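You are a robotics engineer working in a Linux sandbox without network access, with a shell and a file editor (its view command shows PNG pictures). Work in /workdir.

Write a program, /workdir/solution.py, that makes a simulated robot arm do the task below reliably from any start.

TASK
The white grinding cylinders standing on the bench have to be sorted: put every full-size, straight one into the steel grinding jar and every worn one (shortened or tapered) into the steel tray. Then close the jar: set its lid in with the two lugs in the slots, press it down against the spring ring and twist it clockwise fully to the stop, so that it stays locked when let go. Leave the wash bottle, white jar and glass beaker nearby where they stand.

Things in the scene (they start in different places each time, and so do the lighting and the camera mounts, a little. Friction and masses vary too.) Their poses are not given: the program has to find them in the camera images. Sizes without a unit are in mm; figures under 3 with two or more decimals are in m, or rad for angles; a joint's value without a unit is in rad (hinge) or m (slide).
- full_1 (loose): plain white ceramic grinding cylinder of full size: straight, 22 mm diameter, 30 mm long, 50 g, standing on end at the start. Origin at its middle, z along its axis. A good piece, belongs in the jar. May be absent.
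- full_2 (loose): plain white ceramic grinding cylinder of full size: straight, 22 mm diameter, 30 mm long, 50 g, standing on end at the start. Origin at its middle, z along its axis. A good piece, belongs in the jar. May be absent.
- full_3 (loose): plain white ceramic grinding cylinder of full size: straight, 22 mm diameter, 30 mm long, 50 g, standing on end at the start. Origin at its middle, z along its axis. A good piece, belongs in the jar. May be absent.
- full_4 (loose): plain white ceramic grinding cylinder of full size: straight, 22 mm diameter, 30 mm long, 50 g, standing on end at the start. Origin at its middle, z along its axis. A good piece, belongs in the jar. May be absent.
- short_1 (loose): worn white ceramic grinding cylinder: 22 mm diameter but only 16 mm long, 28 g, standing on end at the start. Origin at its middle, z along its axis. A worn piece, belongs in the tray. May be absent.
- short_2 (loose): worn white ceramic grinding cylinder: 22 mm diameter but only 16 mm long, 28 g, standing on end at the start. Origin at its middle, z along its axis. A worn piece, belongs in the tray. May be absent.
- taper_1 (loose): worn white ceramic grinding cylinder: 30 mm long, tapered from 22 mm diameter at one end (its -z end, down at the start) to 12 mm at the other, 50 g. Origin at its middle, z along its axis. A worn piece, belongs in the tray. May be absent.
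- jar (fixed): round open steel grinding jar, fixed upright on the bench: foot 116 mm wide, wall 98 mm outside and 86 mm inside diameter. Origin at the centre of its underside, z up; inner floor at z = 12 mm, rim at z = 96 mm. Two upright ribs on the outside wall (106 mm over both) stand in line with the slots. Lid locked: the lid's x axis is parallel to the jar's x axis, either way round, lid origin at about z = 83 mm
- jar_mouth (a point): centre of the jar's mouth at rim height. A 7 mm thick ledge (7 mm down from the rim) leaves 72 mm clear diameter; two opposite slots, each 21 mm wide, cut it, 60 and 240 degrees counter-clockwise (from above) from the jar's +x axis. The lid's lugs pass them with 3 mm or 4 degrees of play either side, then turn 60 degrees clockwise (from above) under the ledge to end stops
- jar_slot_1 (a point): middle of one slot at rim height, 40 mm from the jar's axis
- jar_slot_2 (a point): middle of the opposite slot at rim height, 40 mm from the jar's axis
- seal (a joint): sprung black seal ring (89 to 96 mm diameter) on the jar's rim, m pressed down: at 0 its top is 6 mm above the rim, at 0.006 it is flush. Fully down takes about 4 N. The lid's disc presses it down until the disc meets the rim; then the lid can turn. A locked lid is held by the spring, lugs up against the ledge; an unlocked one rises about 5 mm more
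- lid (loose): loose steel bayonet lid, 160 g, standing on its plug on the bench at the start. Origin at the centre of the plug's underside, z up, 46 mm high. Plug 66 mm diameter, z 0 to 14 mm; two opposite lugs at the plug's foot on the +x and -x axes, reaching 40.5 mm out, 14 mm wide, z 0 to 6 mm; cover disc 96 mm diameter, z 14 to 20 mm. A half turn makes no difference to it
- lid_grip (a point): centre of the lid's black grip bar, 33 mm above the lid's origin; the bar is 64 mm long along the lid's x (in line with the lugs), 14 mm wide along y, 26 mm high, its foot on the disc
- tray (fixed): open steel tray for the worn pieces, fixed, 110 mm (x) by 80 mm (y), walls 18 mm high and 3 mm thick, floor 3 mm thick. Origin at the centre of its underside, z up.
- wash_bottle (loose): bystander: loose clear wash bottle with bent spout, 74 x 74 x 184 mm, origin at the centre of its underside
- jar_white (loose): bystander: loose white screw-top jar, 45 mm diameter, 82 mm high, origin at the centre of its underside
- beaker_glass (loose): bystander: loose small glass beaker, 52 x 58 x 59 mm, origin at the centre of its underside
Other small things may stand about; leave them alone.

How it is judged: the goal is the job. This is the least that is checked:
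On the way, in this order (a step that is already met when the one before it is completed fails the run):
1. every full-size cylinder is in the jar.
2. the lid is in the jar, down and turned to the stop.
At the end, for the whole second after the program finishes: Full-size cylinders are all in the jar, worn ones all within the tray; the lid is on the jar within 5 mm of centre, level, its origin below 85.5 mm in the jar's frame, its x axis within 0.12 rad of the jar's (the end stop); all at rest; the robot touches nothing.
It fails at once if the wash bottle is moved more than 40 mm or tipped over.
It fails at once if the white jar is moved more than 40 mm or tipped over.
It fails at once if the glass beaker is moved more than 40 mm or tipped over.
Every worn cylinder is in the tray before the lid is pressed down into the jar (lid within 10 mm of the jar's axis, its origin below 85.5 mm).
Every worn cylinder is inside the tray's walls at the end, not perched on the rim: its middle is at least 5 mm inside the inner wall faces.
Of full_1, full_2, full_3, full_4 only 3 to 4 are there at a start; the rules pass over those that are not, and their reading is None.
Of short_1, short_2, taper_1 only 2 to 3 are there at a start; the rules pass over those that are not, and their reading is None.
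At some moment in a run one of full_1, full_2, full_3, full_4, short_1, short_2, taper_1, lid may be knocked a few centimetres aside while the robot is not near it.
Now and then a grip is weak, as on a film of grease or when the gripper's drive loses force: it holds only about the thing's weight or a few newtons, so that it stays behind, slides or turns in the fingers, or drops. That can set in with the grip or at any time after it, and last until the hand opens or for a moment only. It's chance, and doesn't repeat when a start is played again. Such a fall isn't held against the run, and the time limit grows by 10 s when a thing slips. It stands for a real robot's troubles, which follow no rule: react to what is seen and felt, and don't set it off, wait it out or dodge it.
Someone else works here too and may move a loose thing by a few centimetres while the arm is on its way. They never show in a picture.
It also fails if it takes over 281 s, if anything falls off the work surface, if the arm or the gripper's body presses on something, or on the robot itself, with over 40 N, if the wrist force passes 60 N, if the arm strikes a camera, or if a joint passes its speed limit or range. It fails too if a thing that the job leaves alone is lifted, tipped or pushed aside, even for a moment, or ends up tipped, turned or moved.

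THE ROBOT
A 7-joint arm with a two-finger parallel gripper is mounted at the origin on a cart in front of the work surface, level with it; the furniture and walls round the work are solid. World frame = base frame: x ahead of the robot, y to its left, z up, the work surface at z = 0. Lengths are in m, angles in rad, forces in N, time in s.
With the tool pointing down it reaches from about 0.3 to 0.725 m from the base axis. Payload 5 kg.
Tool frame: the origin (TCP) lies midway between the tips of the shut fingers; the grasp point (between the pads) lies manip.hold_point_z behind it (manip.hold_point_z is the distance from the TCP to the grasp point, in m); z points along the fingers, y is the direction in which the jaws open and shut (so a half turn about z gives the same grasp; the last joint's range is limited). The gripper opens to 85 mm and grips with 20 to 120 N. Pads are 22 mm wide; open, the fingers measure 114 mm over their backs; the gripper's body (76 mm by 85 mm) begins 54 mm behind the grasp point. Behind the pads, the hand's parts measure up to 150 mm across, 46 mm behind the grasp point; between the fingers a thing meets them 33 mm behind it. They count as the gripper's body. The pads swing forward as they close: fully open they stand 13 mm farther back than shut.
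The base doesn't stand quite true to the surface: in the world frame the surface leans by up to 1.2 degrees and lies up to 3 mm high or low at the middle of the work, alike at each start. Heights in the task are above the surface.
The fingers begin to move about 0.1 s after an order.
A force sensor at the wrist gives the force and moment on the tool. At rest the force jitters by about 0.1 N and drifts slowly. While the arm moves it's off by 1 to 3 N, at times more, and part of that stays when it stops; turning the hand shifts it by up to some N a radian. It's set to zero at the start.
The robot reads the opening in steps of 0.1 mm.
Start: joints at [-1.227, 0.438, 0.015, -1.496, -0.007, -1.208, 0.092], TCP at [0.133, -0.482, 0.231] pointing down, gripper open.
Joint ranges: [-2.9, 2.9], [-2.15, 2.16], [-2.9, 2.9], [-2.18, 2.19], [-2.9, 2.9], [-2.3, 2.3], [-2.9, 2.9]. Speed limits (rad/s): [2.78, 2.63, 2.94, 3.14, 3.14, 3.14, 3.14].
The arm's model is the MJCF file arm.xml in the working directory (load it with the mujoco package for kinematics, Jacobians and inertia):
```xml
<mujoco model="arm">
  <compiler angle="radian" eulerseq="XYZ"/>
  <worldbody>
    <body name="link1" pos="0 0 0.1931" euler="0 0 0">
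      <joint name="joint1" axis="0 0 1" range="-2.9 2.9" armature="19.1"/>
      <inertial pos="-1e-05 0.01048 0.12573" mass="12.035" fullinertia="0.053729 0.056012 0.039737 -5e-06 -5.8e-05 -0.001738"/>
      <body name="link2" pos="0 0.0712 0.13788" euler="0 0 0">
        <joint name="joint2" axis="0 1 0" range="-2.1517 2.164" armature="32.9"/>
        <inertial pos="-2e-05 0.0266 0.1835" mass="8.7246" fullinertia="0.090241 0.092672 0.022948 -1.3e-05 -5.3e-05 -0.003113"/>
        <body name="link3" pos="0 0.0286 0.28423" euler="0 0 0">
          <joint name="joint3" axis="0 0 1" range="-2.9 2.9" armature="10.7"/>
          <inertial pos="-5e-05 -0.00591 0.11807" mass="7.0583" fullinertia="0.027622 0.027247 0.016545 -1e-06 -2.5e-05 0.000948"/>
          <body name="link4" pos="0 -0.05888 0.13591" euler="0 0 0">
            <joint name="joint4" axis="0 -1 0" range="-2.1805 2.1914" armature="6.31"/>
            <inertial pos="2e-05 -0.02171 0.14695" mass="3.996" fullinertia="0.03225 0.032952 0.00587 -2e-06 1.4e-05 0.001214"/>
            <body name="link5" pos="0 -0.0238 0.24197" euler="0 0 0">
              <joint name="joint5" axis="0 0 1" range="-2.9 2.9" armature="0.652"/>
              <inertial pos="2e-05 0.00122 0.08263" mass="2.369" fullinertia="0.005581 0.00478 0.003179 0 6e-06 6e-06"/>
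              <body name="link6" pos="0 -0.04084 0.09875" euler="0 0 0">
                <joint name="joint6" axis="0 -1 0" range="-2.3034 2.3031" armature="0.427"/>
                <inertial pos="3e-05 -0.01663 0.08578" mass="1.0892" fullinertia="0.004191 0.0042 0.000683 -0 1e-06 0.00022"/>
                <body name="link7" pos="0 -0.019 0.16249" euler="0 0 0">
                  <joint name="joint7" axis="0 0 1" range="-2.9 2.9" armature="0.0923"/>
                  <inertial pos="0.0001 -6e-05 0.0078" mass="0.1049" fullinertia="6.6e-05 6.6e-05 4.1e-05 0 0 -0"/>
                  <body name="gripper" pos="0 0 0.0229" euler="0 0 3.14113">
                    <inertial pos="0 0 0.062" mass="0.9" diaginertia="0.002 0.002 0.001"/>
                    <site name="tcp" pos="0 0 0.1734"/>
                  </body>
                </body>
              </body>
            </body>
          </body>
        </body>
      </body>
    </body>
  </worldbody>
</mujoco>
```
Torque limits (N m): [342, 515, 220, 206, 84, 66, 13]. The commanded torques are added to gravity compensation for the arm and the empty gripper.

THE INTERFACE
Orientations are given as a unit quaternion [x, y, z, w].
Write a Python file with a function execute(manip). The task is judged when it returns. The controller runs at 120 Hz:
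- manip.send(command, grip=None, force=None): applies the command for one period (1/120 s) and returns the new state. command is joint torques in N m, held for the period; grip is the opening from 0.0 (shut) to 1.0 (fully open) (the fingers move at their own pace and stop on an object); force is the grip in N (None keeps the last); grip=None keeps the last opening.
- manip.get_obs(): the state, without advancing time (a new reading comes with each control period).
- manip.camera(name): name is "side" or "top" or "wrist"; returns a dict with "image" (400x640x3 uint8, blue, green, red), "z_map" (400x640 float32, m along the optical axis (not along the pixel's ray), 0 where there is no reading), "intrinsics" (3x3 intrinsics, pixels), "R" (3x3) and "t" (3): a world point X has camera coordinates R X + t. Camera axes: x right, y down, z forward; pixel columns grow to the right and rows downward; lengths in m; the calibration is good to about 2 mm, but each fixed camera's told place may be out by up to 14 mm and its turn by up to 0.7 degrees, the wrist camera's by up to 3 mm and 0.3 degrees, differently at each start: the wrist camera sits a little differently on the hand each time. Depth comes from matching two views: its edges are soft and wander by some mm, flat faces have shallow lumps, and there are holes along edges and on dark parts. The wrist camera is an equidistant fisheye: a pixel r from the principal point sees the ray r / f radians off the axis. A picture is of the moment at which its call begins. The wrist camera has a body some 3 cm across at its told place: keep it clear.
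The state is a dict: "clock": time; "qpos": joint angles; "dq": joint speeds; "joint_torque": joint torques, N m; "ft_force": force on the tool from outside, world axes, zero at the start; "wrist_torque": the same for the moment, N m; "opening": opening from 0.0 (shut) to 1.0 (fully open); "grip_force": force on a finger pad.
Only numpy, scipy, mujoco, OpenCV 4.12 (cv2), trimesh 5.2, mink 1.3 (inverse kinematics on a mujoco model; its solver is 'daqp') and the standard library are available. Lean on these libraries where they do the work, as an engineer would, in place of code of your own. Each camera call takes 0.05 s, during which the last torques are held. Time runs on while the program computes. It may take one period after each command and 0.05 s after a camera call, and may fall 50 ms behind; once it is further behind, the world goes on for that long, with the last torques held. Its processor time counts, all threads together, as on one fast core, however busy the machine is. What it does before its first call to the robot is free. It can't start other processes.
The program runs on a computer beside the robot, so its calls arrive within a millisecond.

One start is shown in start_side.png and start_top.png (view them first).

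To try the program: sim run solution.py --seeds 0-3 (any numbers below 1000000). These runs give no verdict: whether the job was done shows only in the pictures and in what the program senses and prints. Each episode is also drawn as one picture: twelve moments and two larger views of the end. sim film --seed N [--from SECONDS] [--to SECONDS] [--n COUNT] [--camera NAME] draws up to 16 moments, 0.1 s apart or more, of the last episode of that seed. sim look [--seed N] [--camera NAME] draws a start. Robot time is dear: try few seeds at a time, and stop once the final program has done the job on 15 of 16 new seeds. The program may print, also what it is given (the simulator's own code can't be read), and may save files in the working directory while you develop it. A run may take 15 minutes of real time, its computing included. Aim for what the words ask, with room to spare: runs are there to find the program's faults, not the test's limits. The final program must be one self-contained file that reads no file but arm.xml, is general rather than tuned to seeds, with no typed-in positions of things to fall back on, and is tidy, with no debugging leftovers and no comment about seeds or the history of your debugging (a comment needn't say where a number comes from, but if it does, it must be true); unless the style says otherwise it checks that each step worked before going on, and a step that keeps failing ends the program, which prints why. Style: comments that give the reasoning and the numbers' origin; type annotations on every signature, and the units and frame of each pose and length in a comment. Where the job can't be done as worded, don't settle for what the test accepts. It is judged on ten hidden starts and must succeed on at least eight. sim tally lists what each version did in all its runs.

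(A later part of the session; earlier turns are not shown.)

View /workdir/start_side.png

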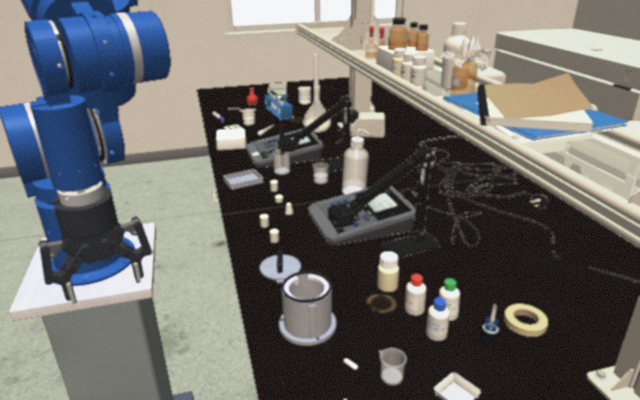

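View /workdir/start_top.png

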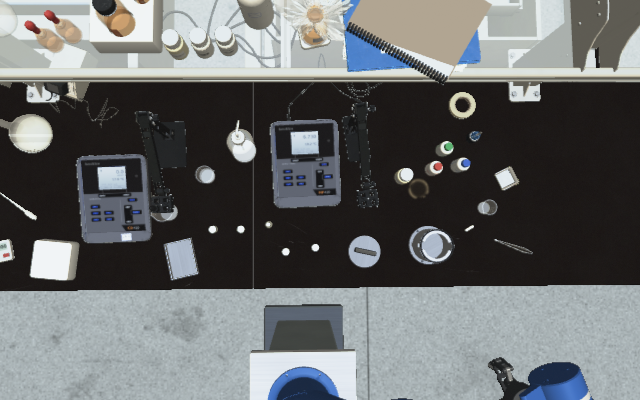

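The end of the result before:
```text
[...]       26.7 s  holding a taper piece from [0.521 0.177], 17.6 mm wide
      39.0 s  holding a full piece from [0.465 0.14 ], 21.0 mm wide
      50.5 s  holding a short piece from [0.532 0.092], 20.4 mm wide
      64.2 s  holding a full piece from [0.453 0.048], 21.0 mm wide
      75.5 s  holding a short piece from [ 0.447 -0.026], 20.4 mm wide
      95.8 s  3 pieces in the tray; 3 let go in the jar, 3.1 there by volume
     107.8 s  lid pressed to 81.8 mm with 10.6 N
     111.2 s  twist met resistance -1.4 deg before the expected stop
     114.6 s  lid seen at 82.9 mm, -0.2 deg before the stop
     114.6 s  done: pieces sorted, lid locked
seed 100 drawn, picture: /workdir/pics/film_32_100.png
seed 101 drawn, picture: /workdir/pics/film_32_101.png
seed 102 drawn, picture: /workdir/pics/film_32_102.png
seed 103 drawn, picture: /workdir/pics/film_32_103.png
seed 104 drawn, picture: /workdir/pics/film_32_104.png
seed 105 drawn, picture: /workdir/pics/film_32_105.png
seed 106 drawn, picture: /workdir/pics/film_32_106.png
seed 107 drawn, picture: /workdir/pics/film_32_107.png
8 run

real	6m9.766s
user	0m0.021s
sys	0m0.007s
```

```bash
cd /workdir; cat > dev/ends.py <<'E'
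import sys,glob,cv2,numpy as np
ims=[]
for s in range(int(sys.argv[1]),int(sys.argv[2])+1):
    im=cv2.imread(sorted(glob.glob(f'pics/film_*_{s}.png'),key=lambda p:int(p.split('_')[1]))[-1])
    ims.append(cv2.putText(np.hstack([im[745:925,200:400],cv2.resize(im[800:1020,640:1200],(700,275))[45:225]]),str(s),(5,20),0,.7,(0,255,255),2))
cv2.imwrite('m.png',np.vstack([np.hstack(ims[i:i+2]) for i in range(0,len(ims),2)]))
E
python dev/ends.py 100 107; sim film --seed 106 --from 103.9 --to 105.6 --n 12 --camera wrist;  sim film --seed 105 --from 120.3 --to 123.3 --n 12 --camera wrist
```

View /workdir/m.png

```text
picture: /workdir/pics/part_1_106.png
picture: /workdir/pics/part_2_105.png
```

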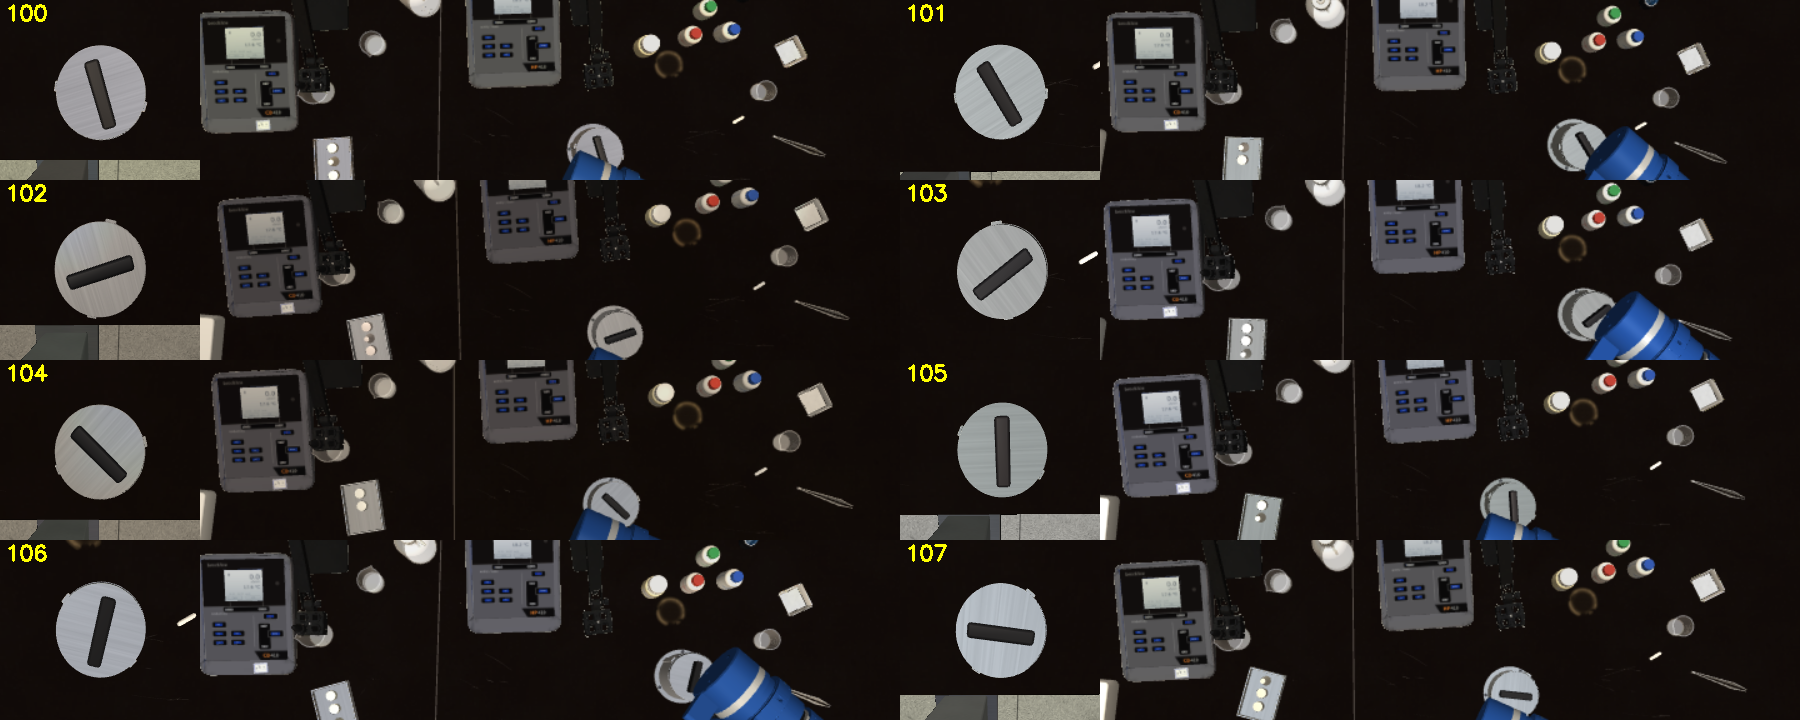

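View /workdir/pics/part_1_106.png

View /workdir/pics/part_2_105.png

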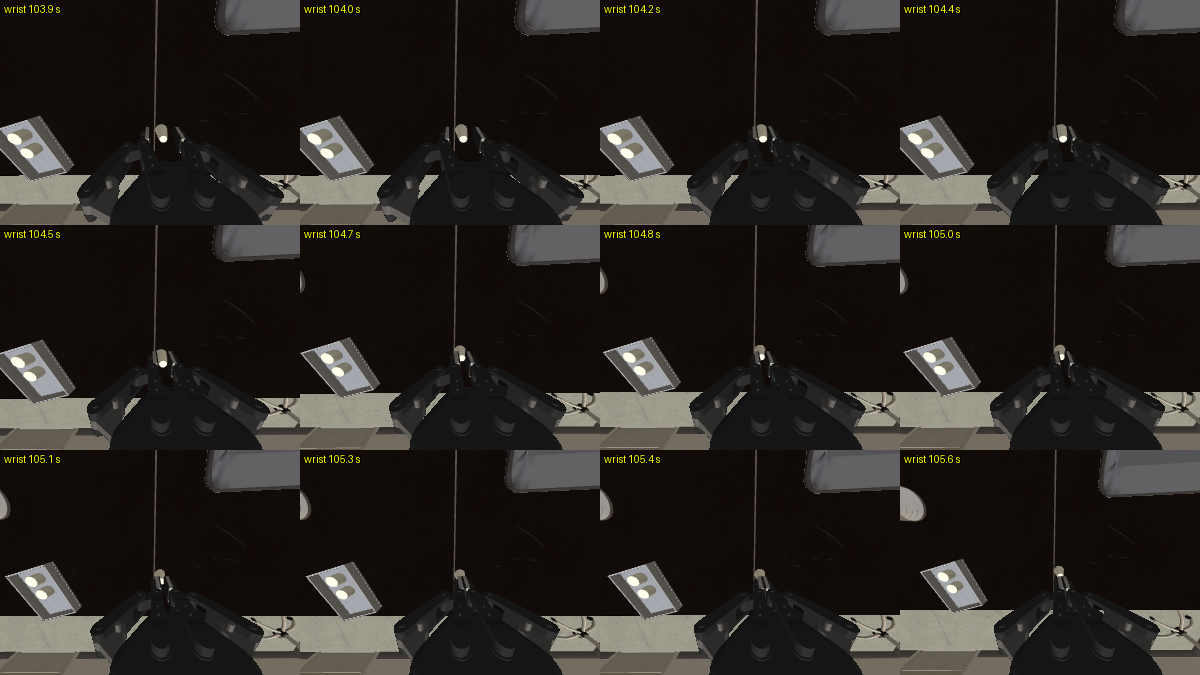

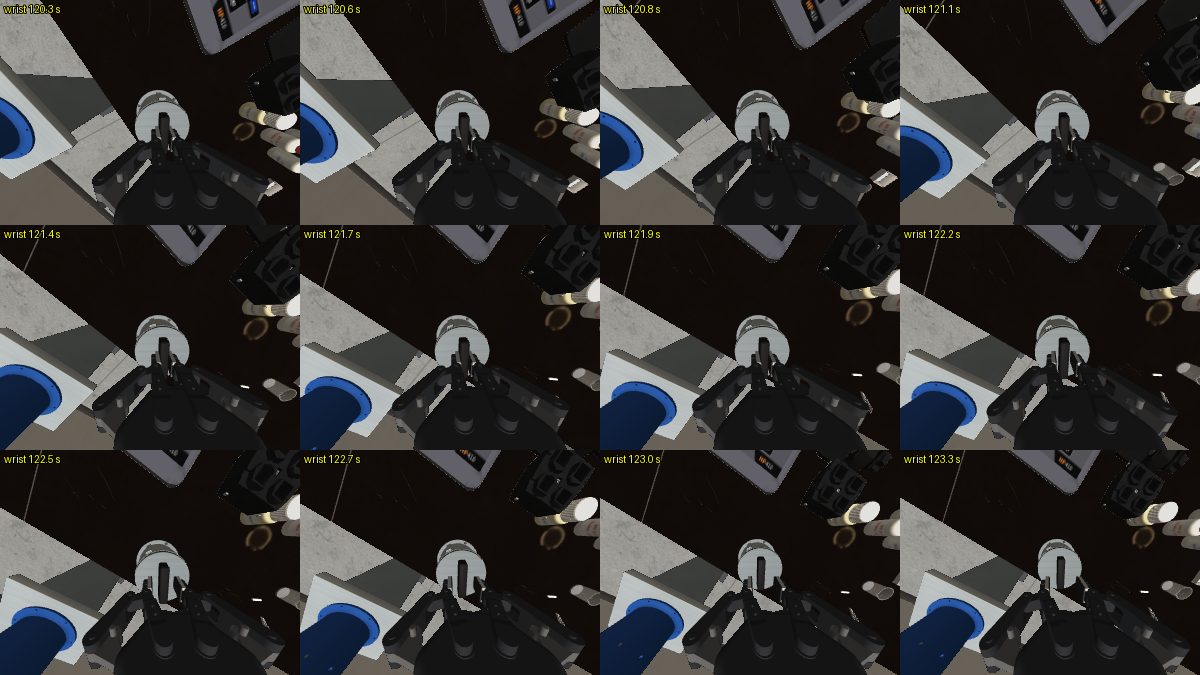

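```bash
cd /workdir; sim run solution.py --seeds 108-115 | grep -v -e holding -e drawn; python dev/ends.py 108 115
```

View /workdir/m.png

```text
seed 108: ran (113.1 s, 0.4 s of it while the program computed)
  peaks (forces smoothed over 0.04 s; joint_speed as a share of its limit): {'wrist_N': 18.35, 'joint_speed': 0.59}; upsets: ['full_1 was moved 27 mm at 7.1 s', 'full_4 knocked at 58.7 s']
  printed:
       5.5 s  jar at [ 0.45   -0.1891], slots at 6.0 deg
       8.7 s  tray at [0.438 0.361], heading 176 deg
      10.7 s  found: taper, short, full, full, full
      29.0 s  setback: it slipped out of the fingers
      93.2 s  2 pieces in the tray; 3 let go in the jar, 3.2 there by volume
     105.5 s  lid pressed to 81.1 mm with 9.6 N
     108.8 s  twist met resistance -1.0 deg before the expected stop
     111.8 s  lid seen at 82.5 mm, 0.6 deg before the stop
     111.8 s  done: pieces sorted, lid locked
seed 109: ran (104.09 s, 0.4 s of it while the program computed)
  peaks (forces smoothed over 0.04 s; joint_speed as a share of its limit): {'wrist_N': 16.3, 'joint_speed': 0.56}
  printed:
       5.4 s  jar at [ 0.4839 -0.3801], slots at -0.4 deg
       9.1 s  tray at [0.455 0.375], heading 6 deg
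      11.2 s  found: short, full, short, full, full
      84.2 s  2 pieces in the tray; 3 let go in the jar, 3.3 there by volume
      96.3 s  lid pressed to 81.3 mm with 12.9 N
      99.7 s  twist met resistance -1.8 deg before the expected stop
     102.7 s  lid seen at 82.6 mm, 0.2 deg before the stop
     102.7 s  done: pieces sorted, lid locked
seed 110: ran (158.62 s, 0.68 s of it while the program computed)
  peaks (forces smoothed over 0.04 s; joint_speed as a share of its limit): {'wrist_N': 13.39, 'joint_speed': 0.55}; upsets: ['short_1 knocked at 48.8 s']
  printed:
       5.4 s  jar at [ 0.4696 -0.3631], slots at 60.1 deg
       8.2 s  tray at [0.43  0.361], heading 165 deg
      10.3 s  found: short, full, full, full, short, full, taper
      56.3 s  setback: it slipped out of the fingers
     129.2 s  3 pieces in the tray; 4 let go in the jar, 4.5 there by volume
     137.4 s  setback: the lid has slid in the fingers
     151.2 s  lid pressed to 82.5 mm with 12.7 N
     154.6 s  twist met resistance -1.5 deg before the expected stop
     157.3 s  lid seen at 83.3 mm, 0.0 deg before the stop
     157.3 s  done: pieces sorted, lid locked
seed 111: ran (118.07 s, 0.33 s of it while the program computed)
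  peaks (forces smoothed over 0.04 s; joint_speed as a share of its limit): {'wrist_N': 22.94, 'joint_speed': 0.59}; upsets: ['full_1 knocked at 18.9 s']
  printed:
       5.5 s  jar at [ 0.4253 -0.2008], slots at -64.5 deg
       8.6 s  tray at [0.419 0.355], heading 166 deg
      11.5 s  found: short, full, full, full, full, short
      97.8 s  2 pieces in the tray; 4 let go in the jar, 4.4 there by volume
     109.7 s  lid pressed to 81.8 mm with 10.9 N
     114.2 s  setback: the hand met something unexpected
     116.7 s  lid seen at 82.9 mm, 0.3 deg before the stop
     116.7 s  done: pieces sorted, lid locked
seed 112: ran (128.62 s, 0.56 s of it while the program computed)
  peaks (forces smoothed over 0.04 s; joint_speed as a share of its limit): {'wrist_N': 17.52, 'joint_speed': 0.69}; upsets: ['full_1 knocked at 54.0 s']
  printed:
       5.8 s  jar at [ 0.4241 -0.1839], slots at 68.0 deg
       8.8 s  tray at [0.442 0.346], heading 16 deg
      10.8 s  found: short, full, full, full, taper, full
      63.7 s  setback: it slipped out of the fingers
     108.0 s  2 pieces in the tray; 4 let go in the jar, 4.3 there by volume
     121.3 s  lid pressed to 81.7 mm with 13.9 N
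     124.6 s  twist met resistance -1.3 deg before the expected stop
     127.3 s  lid seen at 82.9 mm, 0.1 deg before the stop
     127.3 s  done: pieces sorted, lid locked
seed 113: ran (111.32 s, 0.41 s of it while the program computed)
  peaks (forces smoothed over 0.04 s; joint_speed as a share of its limit): {'wrist_N': 16.27, 'joint_speed': 0.56}
  printed:
       5.7 s  jar at [ 0.4225 -0.2012], slots at -81.4 deg
       8.1 s  tray at [0.441 0.36 ], heading 173 deg
      11.0 s  found: taper, short, full, full, full, full
      91.9 s  2 pieces in the tray; 4 let go in the jar, 4.5 there by volume
     103.9 s  lid pressed to 82.6 mm with 8.9 N
     107.2 s  twist met resistance -1.3 deg before the expected stop
     110.0 s  lid seen at 83.4 mm, -0.4 deg before the stop
     110.0 s  done: pieces sorted, lid locked
seed 114: ran (118.32 s, 0.38 s of it while the program computed)
  peaks (forces smoothed over 0.04 s; joint_speed as a share of its limit): {'wrist_N': 7.56, 'joint_speed': 0.55}; upsets: ['full_2 knocked at 8.9 s']
  printed:
       5.4 s  jar at [ 0.4843 -0.3688], slots at -48.1 deg
       8.2 s  tray at [0.415 0.35 ], heading 2 deg
      10.4 s  found: taper, full, short, full, full, full
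      98.2 s  2 pieces in the tray; 4 let go in the jar, 4.4 there by volume
     110.1 s  lid pressed to 81.7 mm with 8.2 N
     113.4 s  twist met resistance -1.0 deg before the expected stop
     117.0 s  lid seen at 82.8 mm, -0.3 deg before the stop
     117.0 s  done: pieces sorted, lid locked
seed 115: ran (124.5 s, 0.4 s of it while the program computed)
  peaks (forces smoothed over 0.04 s; joint_speed as a share of its limit): {'wrist_N': 15.01, 'joint_speed': 0.59}; upsets: ['full_1 knocked at 34.2 s']
  printed:
       5.4 s  jar at [ 0.46   -0.3821], slots at -6.8 deg
       8.2 s  tray at [0.43 0.35], heading -0 deg
      10.1 s  found: short, short, full, full, full, taper
      35.2 s  setback: no piece at [0.454 0.148] after all
     104.7 s  3 pieces in the tray; 3 let go in the jar, 3.2 there by volume
     116.7 s  lid pressed to 81.8 mm with 12.2 N
     120.1 s  twist met resistance -1.2 deg before the expected stop
     123.2 s  lid seen at 82.9 mm, 0.5 deg before the stop
     123.2 s  done: pieces sorted, lid locked
8 run
```

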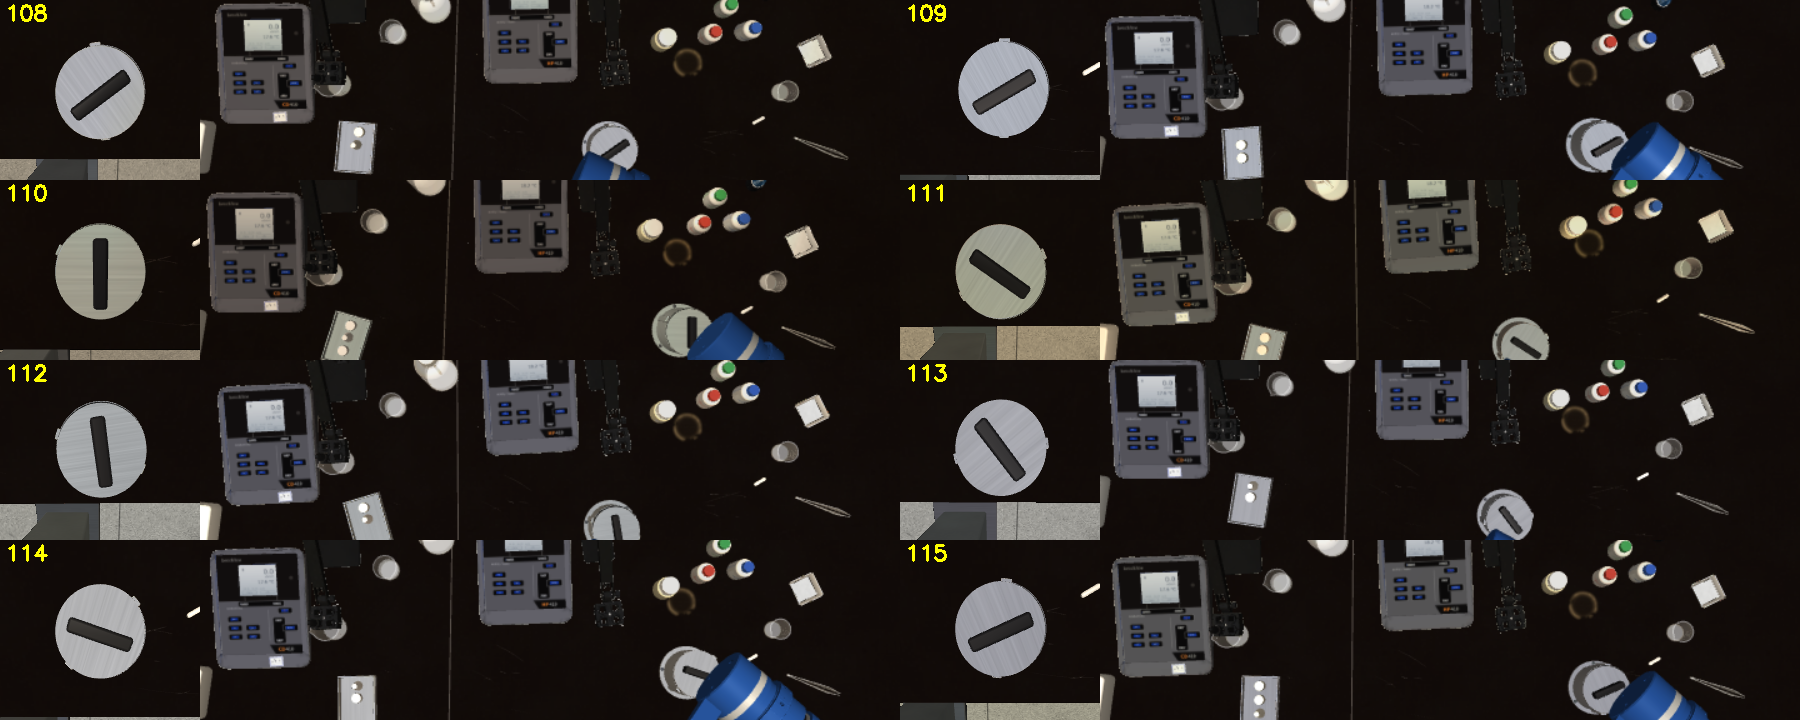

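```bash
cd /workdir; sim tally solution.py | tail -8; rm -rf dev/*.pkl __pycache__ m.png m2.png; grep -n -i -E "seed|debug|open\(" solution.py; ls
```

```text
version 1, dev/cap0.py: 2 runs, on seeds 0-1; peak wrist force 0 N, highest fall 0 mm, largest shift of a thing to be left alone 1 mm
version 2, dev/cap1.py: 1 runs, on seeds 0; peak wrist force 5 N, highest fall 0 mm, largest shift of a thing to be left alone 2 mm
version 3, dev/rec.py: 5 runs, on seeds 0-4; peak wrist force 30 N, highest fall 50 mm, largest shift of a thing to be left alone 12 mm
version 4, dev/inj.py: 8 runs, on seeds 1-4; peak wrist force 40 N, highest fall 100 mm, largest shift of a thing to be left alone 12 mm
version 5, dev/inj.py: 4 runs, on seeds 1,5-7; peak wrist force 24 N, highest fall 111 mm, largest shift of a thing to be left alone 11 mm
version 6, dev/inj.py: 4 runs, on seeds 6-9; peak wrist force 17 N, highest fall 111 mm, largest shift of a thing to be left alone 10 mm
version 7, solution.py as it stands: 16 runs, on seeds 100-115; peak wrist force 26 N, highest fall 50 mm, largest shift of a thing to be left alone 12 mm
arm.xml
dev
pics
solution.py
start_side.png
start_top.png
```

```bash
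cd /workdir; cat > dev/idle.py <<'E'
import numpy as np,cv2
def execute(manip):
    o=manip.get_obs();q=o['qpos'];ims=[]
    for k in range(4):
        ims.append(np.mean([manip.camera('top')['image'] for _ in range(2)],0).astype('u1'))
        if k<3:
            for _ in range(120*50): o=manip.send(np.array([2000,2000,1000,1000,100,100,20])*(q-o['qpos']))
    print(np.abs(o['qpos']-q).max())
    cv2.imwrite('/workdir/dev/idle_%d.png'%(ims[0].astype(int).sum()%1000),np.vstack(ims))
E
sim run dev/idle.py --seeds 106,110; sim tally | tail -3; python - <<'E'
import cv2,glob,numpy as np
rows=[]
for f in glob.glob('dev/idle_*.png'):
    I=cv2.imread(f).reshape(4,400,640,3)[:,60:300]
    rows+= [np.hstack([I[0],np.clip(cv2.absdiff(I[0],I[3]).astype(int)*3,0,255).astype('u1')]),np.hstack([cv2.resize(i[40:130,170:290],(320,240)) for i in I])]
cv2.imwrite('m.png',np.vstack(rows))
E
```

View /workdir/m.png

```text
seed 106: ran (151.7 s)
  peaks (forces smoothed over 0.04 s; joint_speed as a share of its limit): {'wrist_N': 0.02, 'joint_speed': 0.0}; upsets: ['full_3 knocked at 45.1 s']
  printed:
    1.913396446950877e-06
seed 110: ran (151.7 s)
  peaks (forces smoothed over 0.04 s; joint_speed as a share of its limit): {'wrist_N': 0.02, 'joint_speed': 0.0}; upsets: ['short_1 knocked at 48.8 s']
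  printed:
    2.1055692582816476e-06
seed 106 drawn, picture: /workdir/pics/film_42_106.png
seed 110 drawn, picture: /workdir/pics/film_42_110.png
2 run
version 6, dev/inj.py: 4 runs, on seeds 6-9; peak wrist force 17 N, highest fall 111 mm, largest shift of a thing to be left alone 10 mm
version 7, solution.py as it stands: 16 runs, on seeds 100-115; peak wrist force 26 N, highest fall 50 mm, largest shift of a thing to be left alone 12 mm
version 8, dev/idle.py: 2 runs, on seeds 106,110; peak wrist force 0 N, highest fall 0 mm, largest shift of a thing to be left alone 12 mm
```

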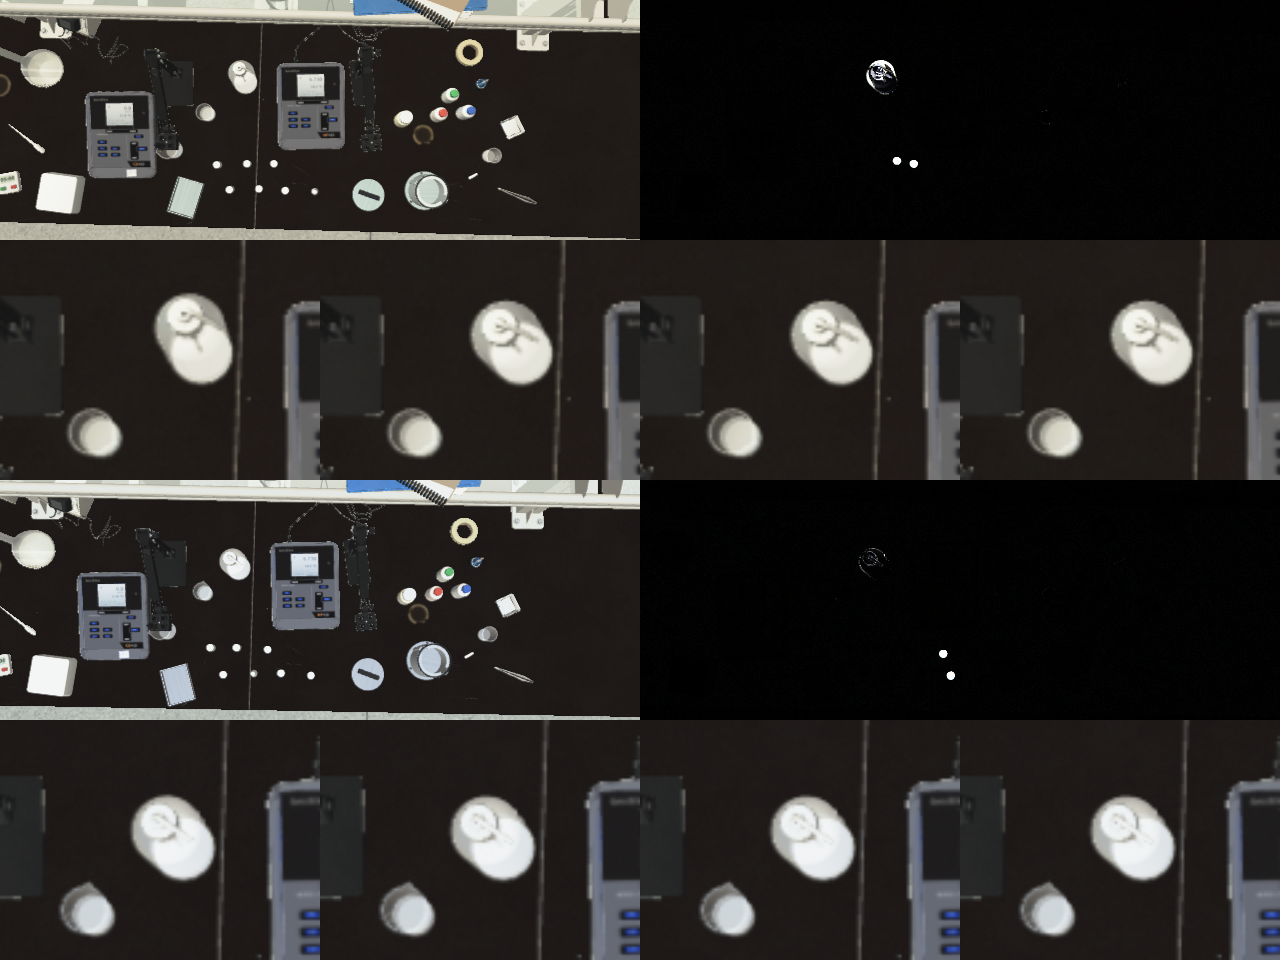

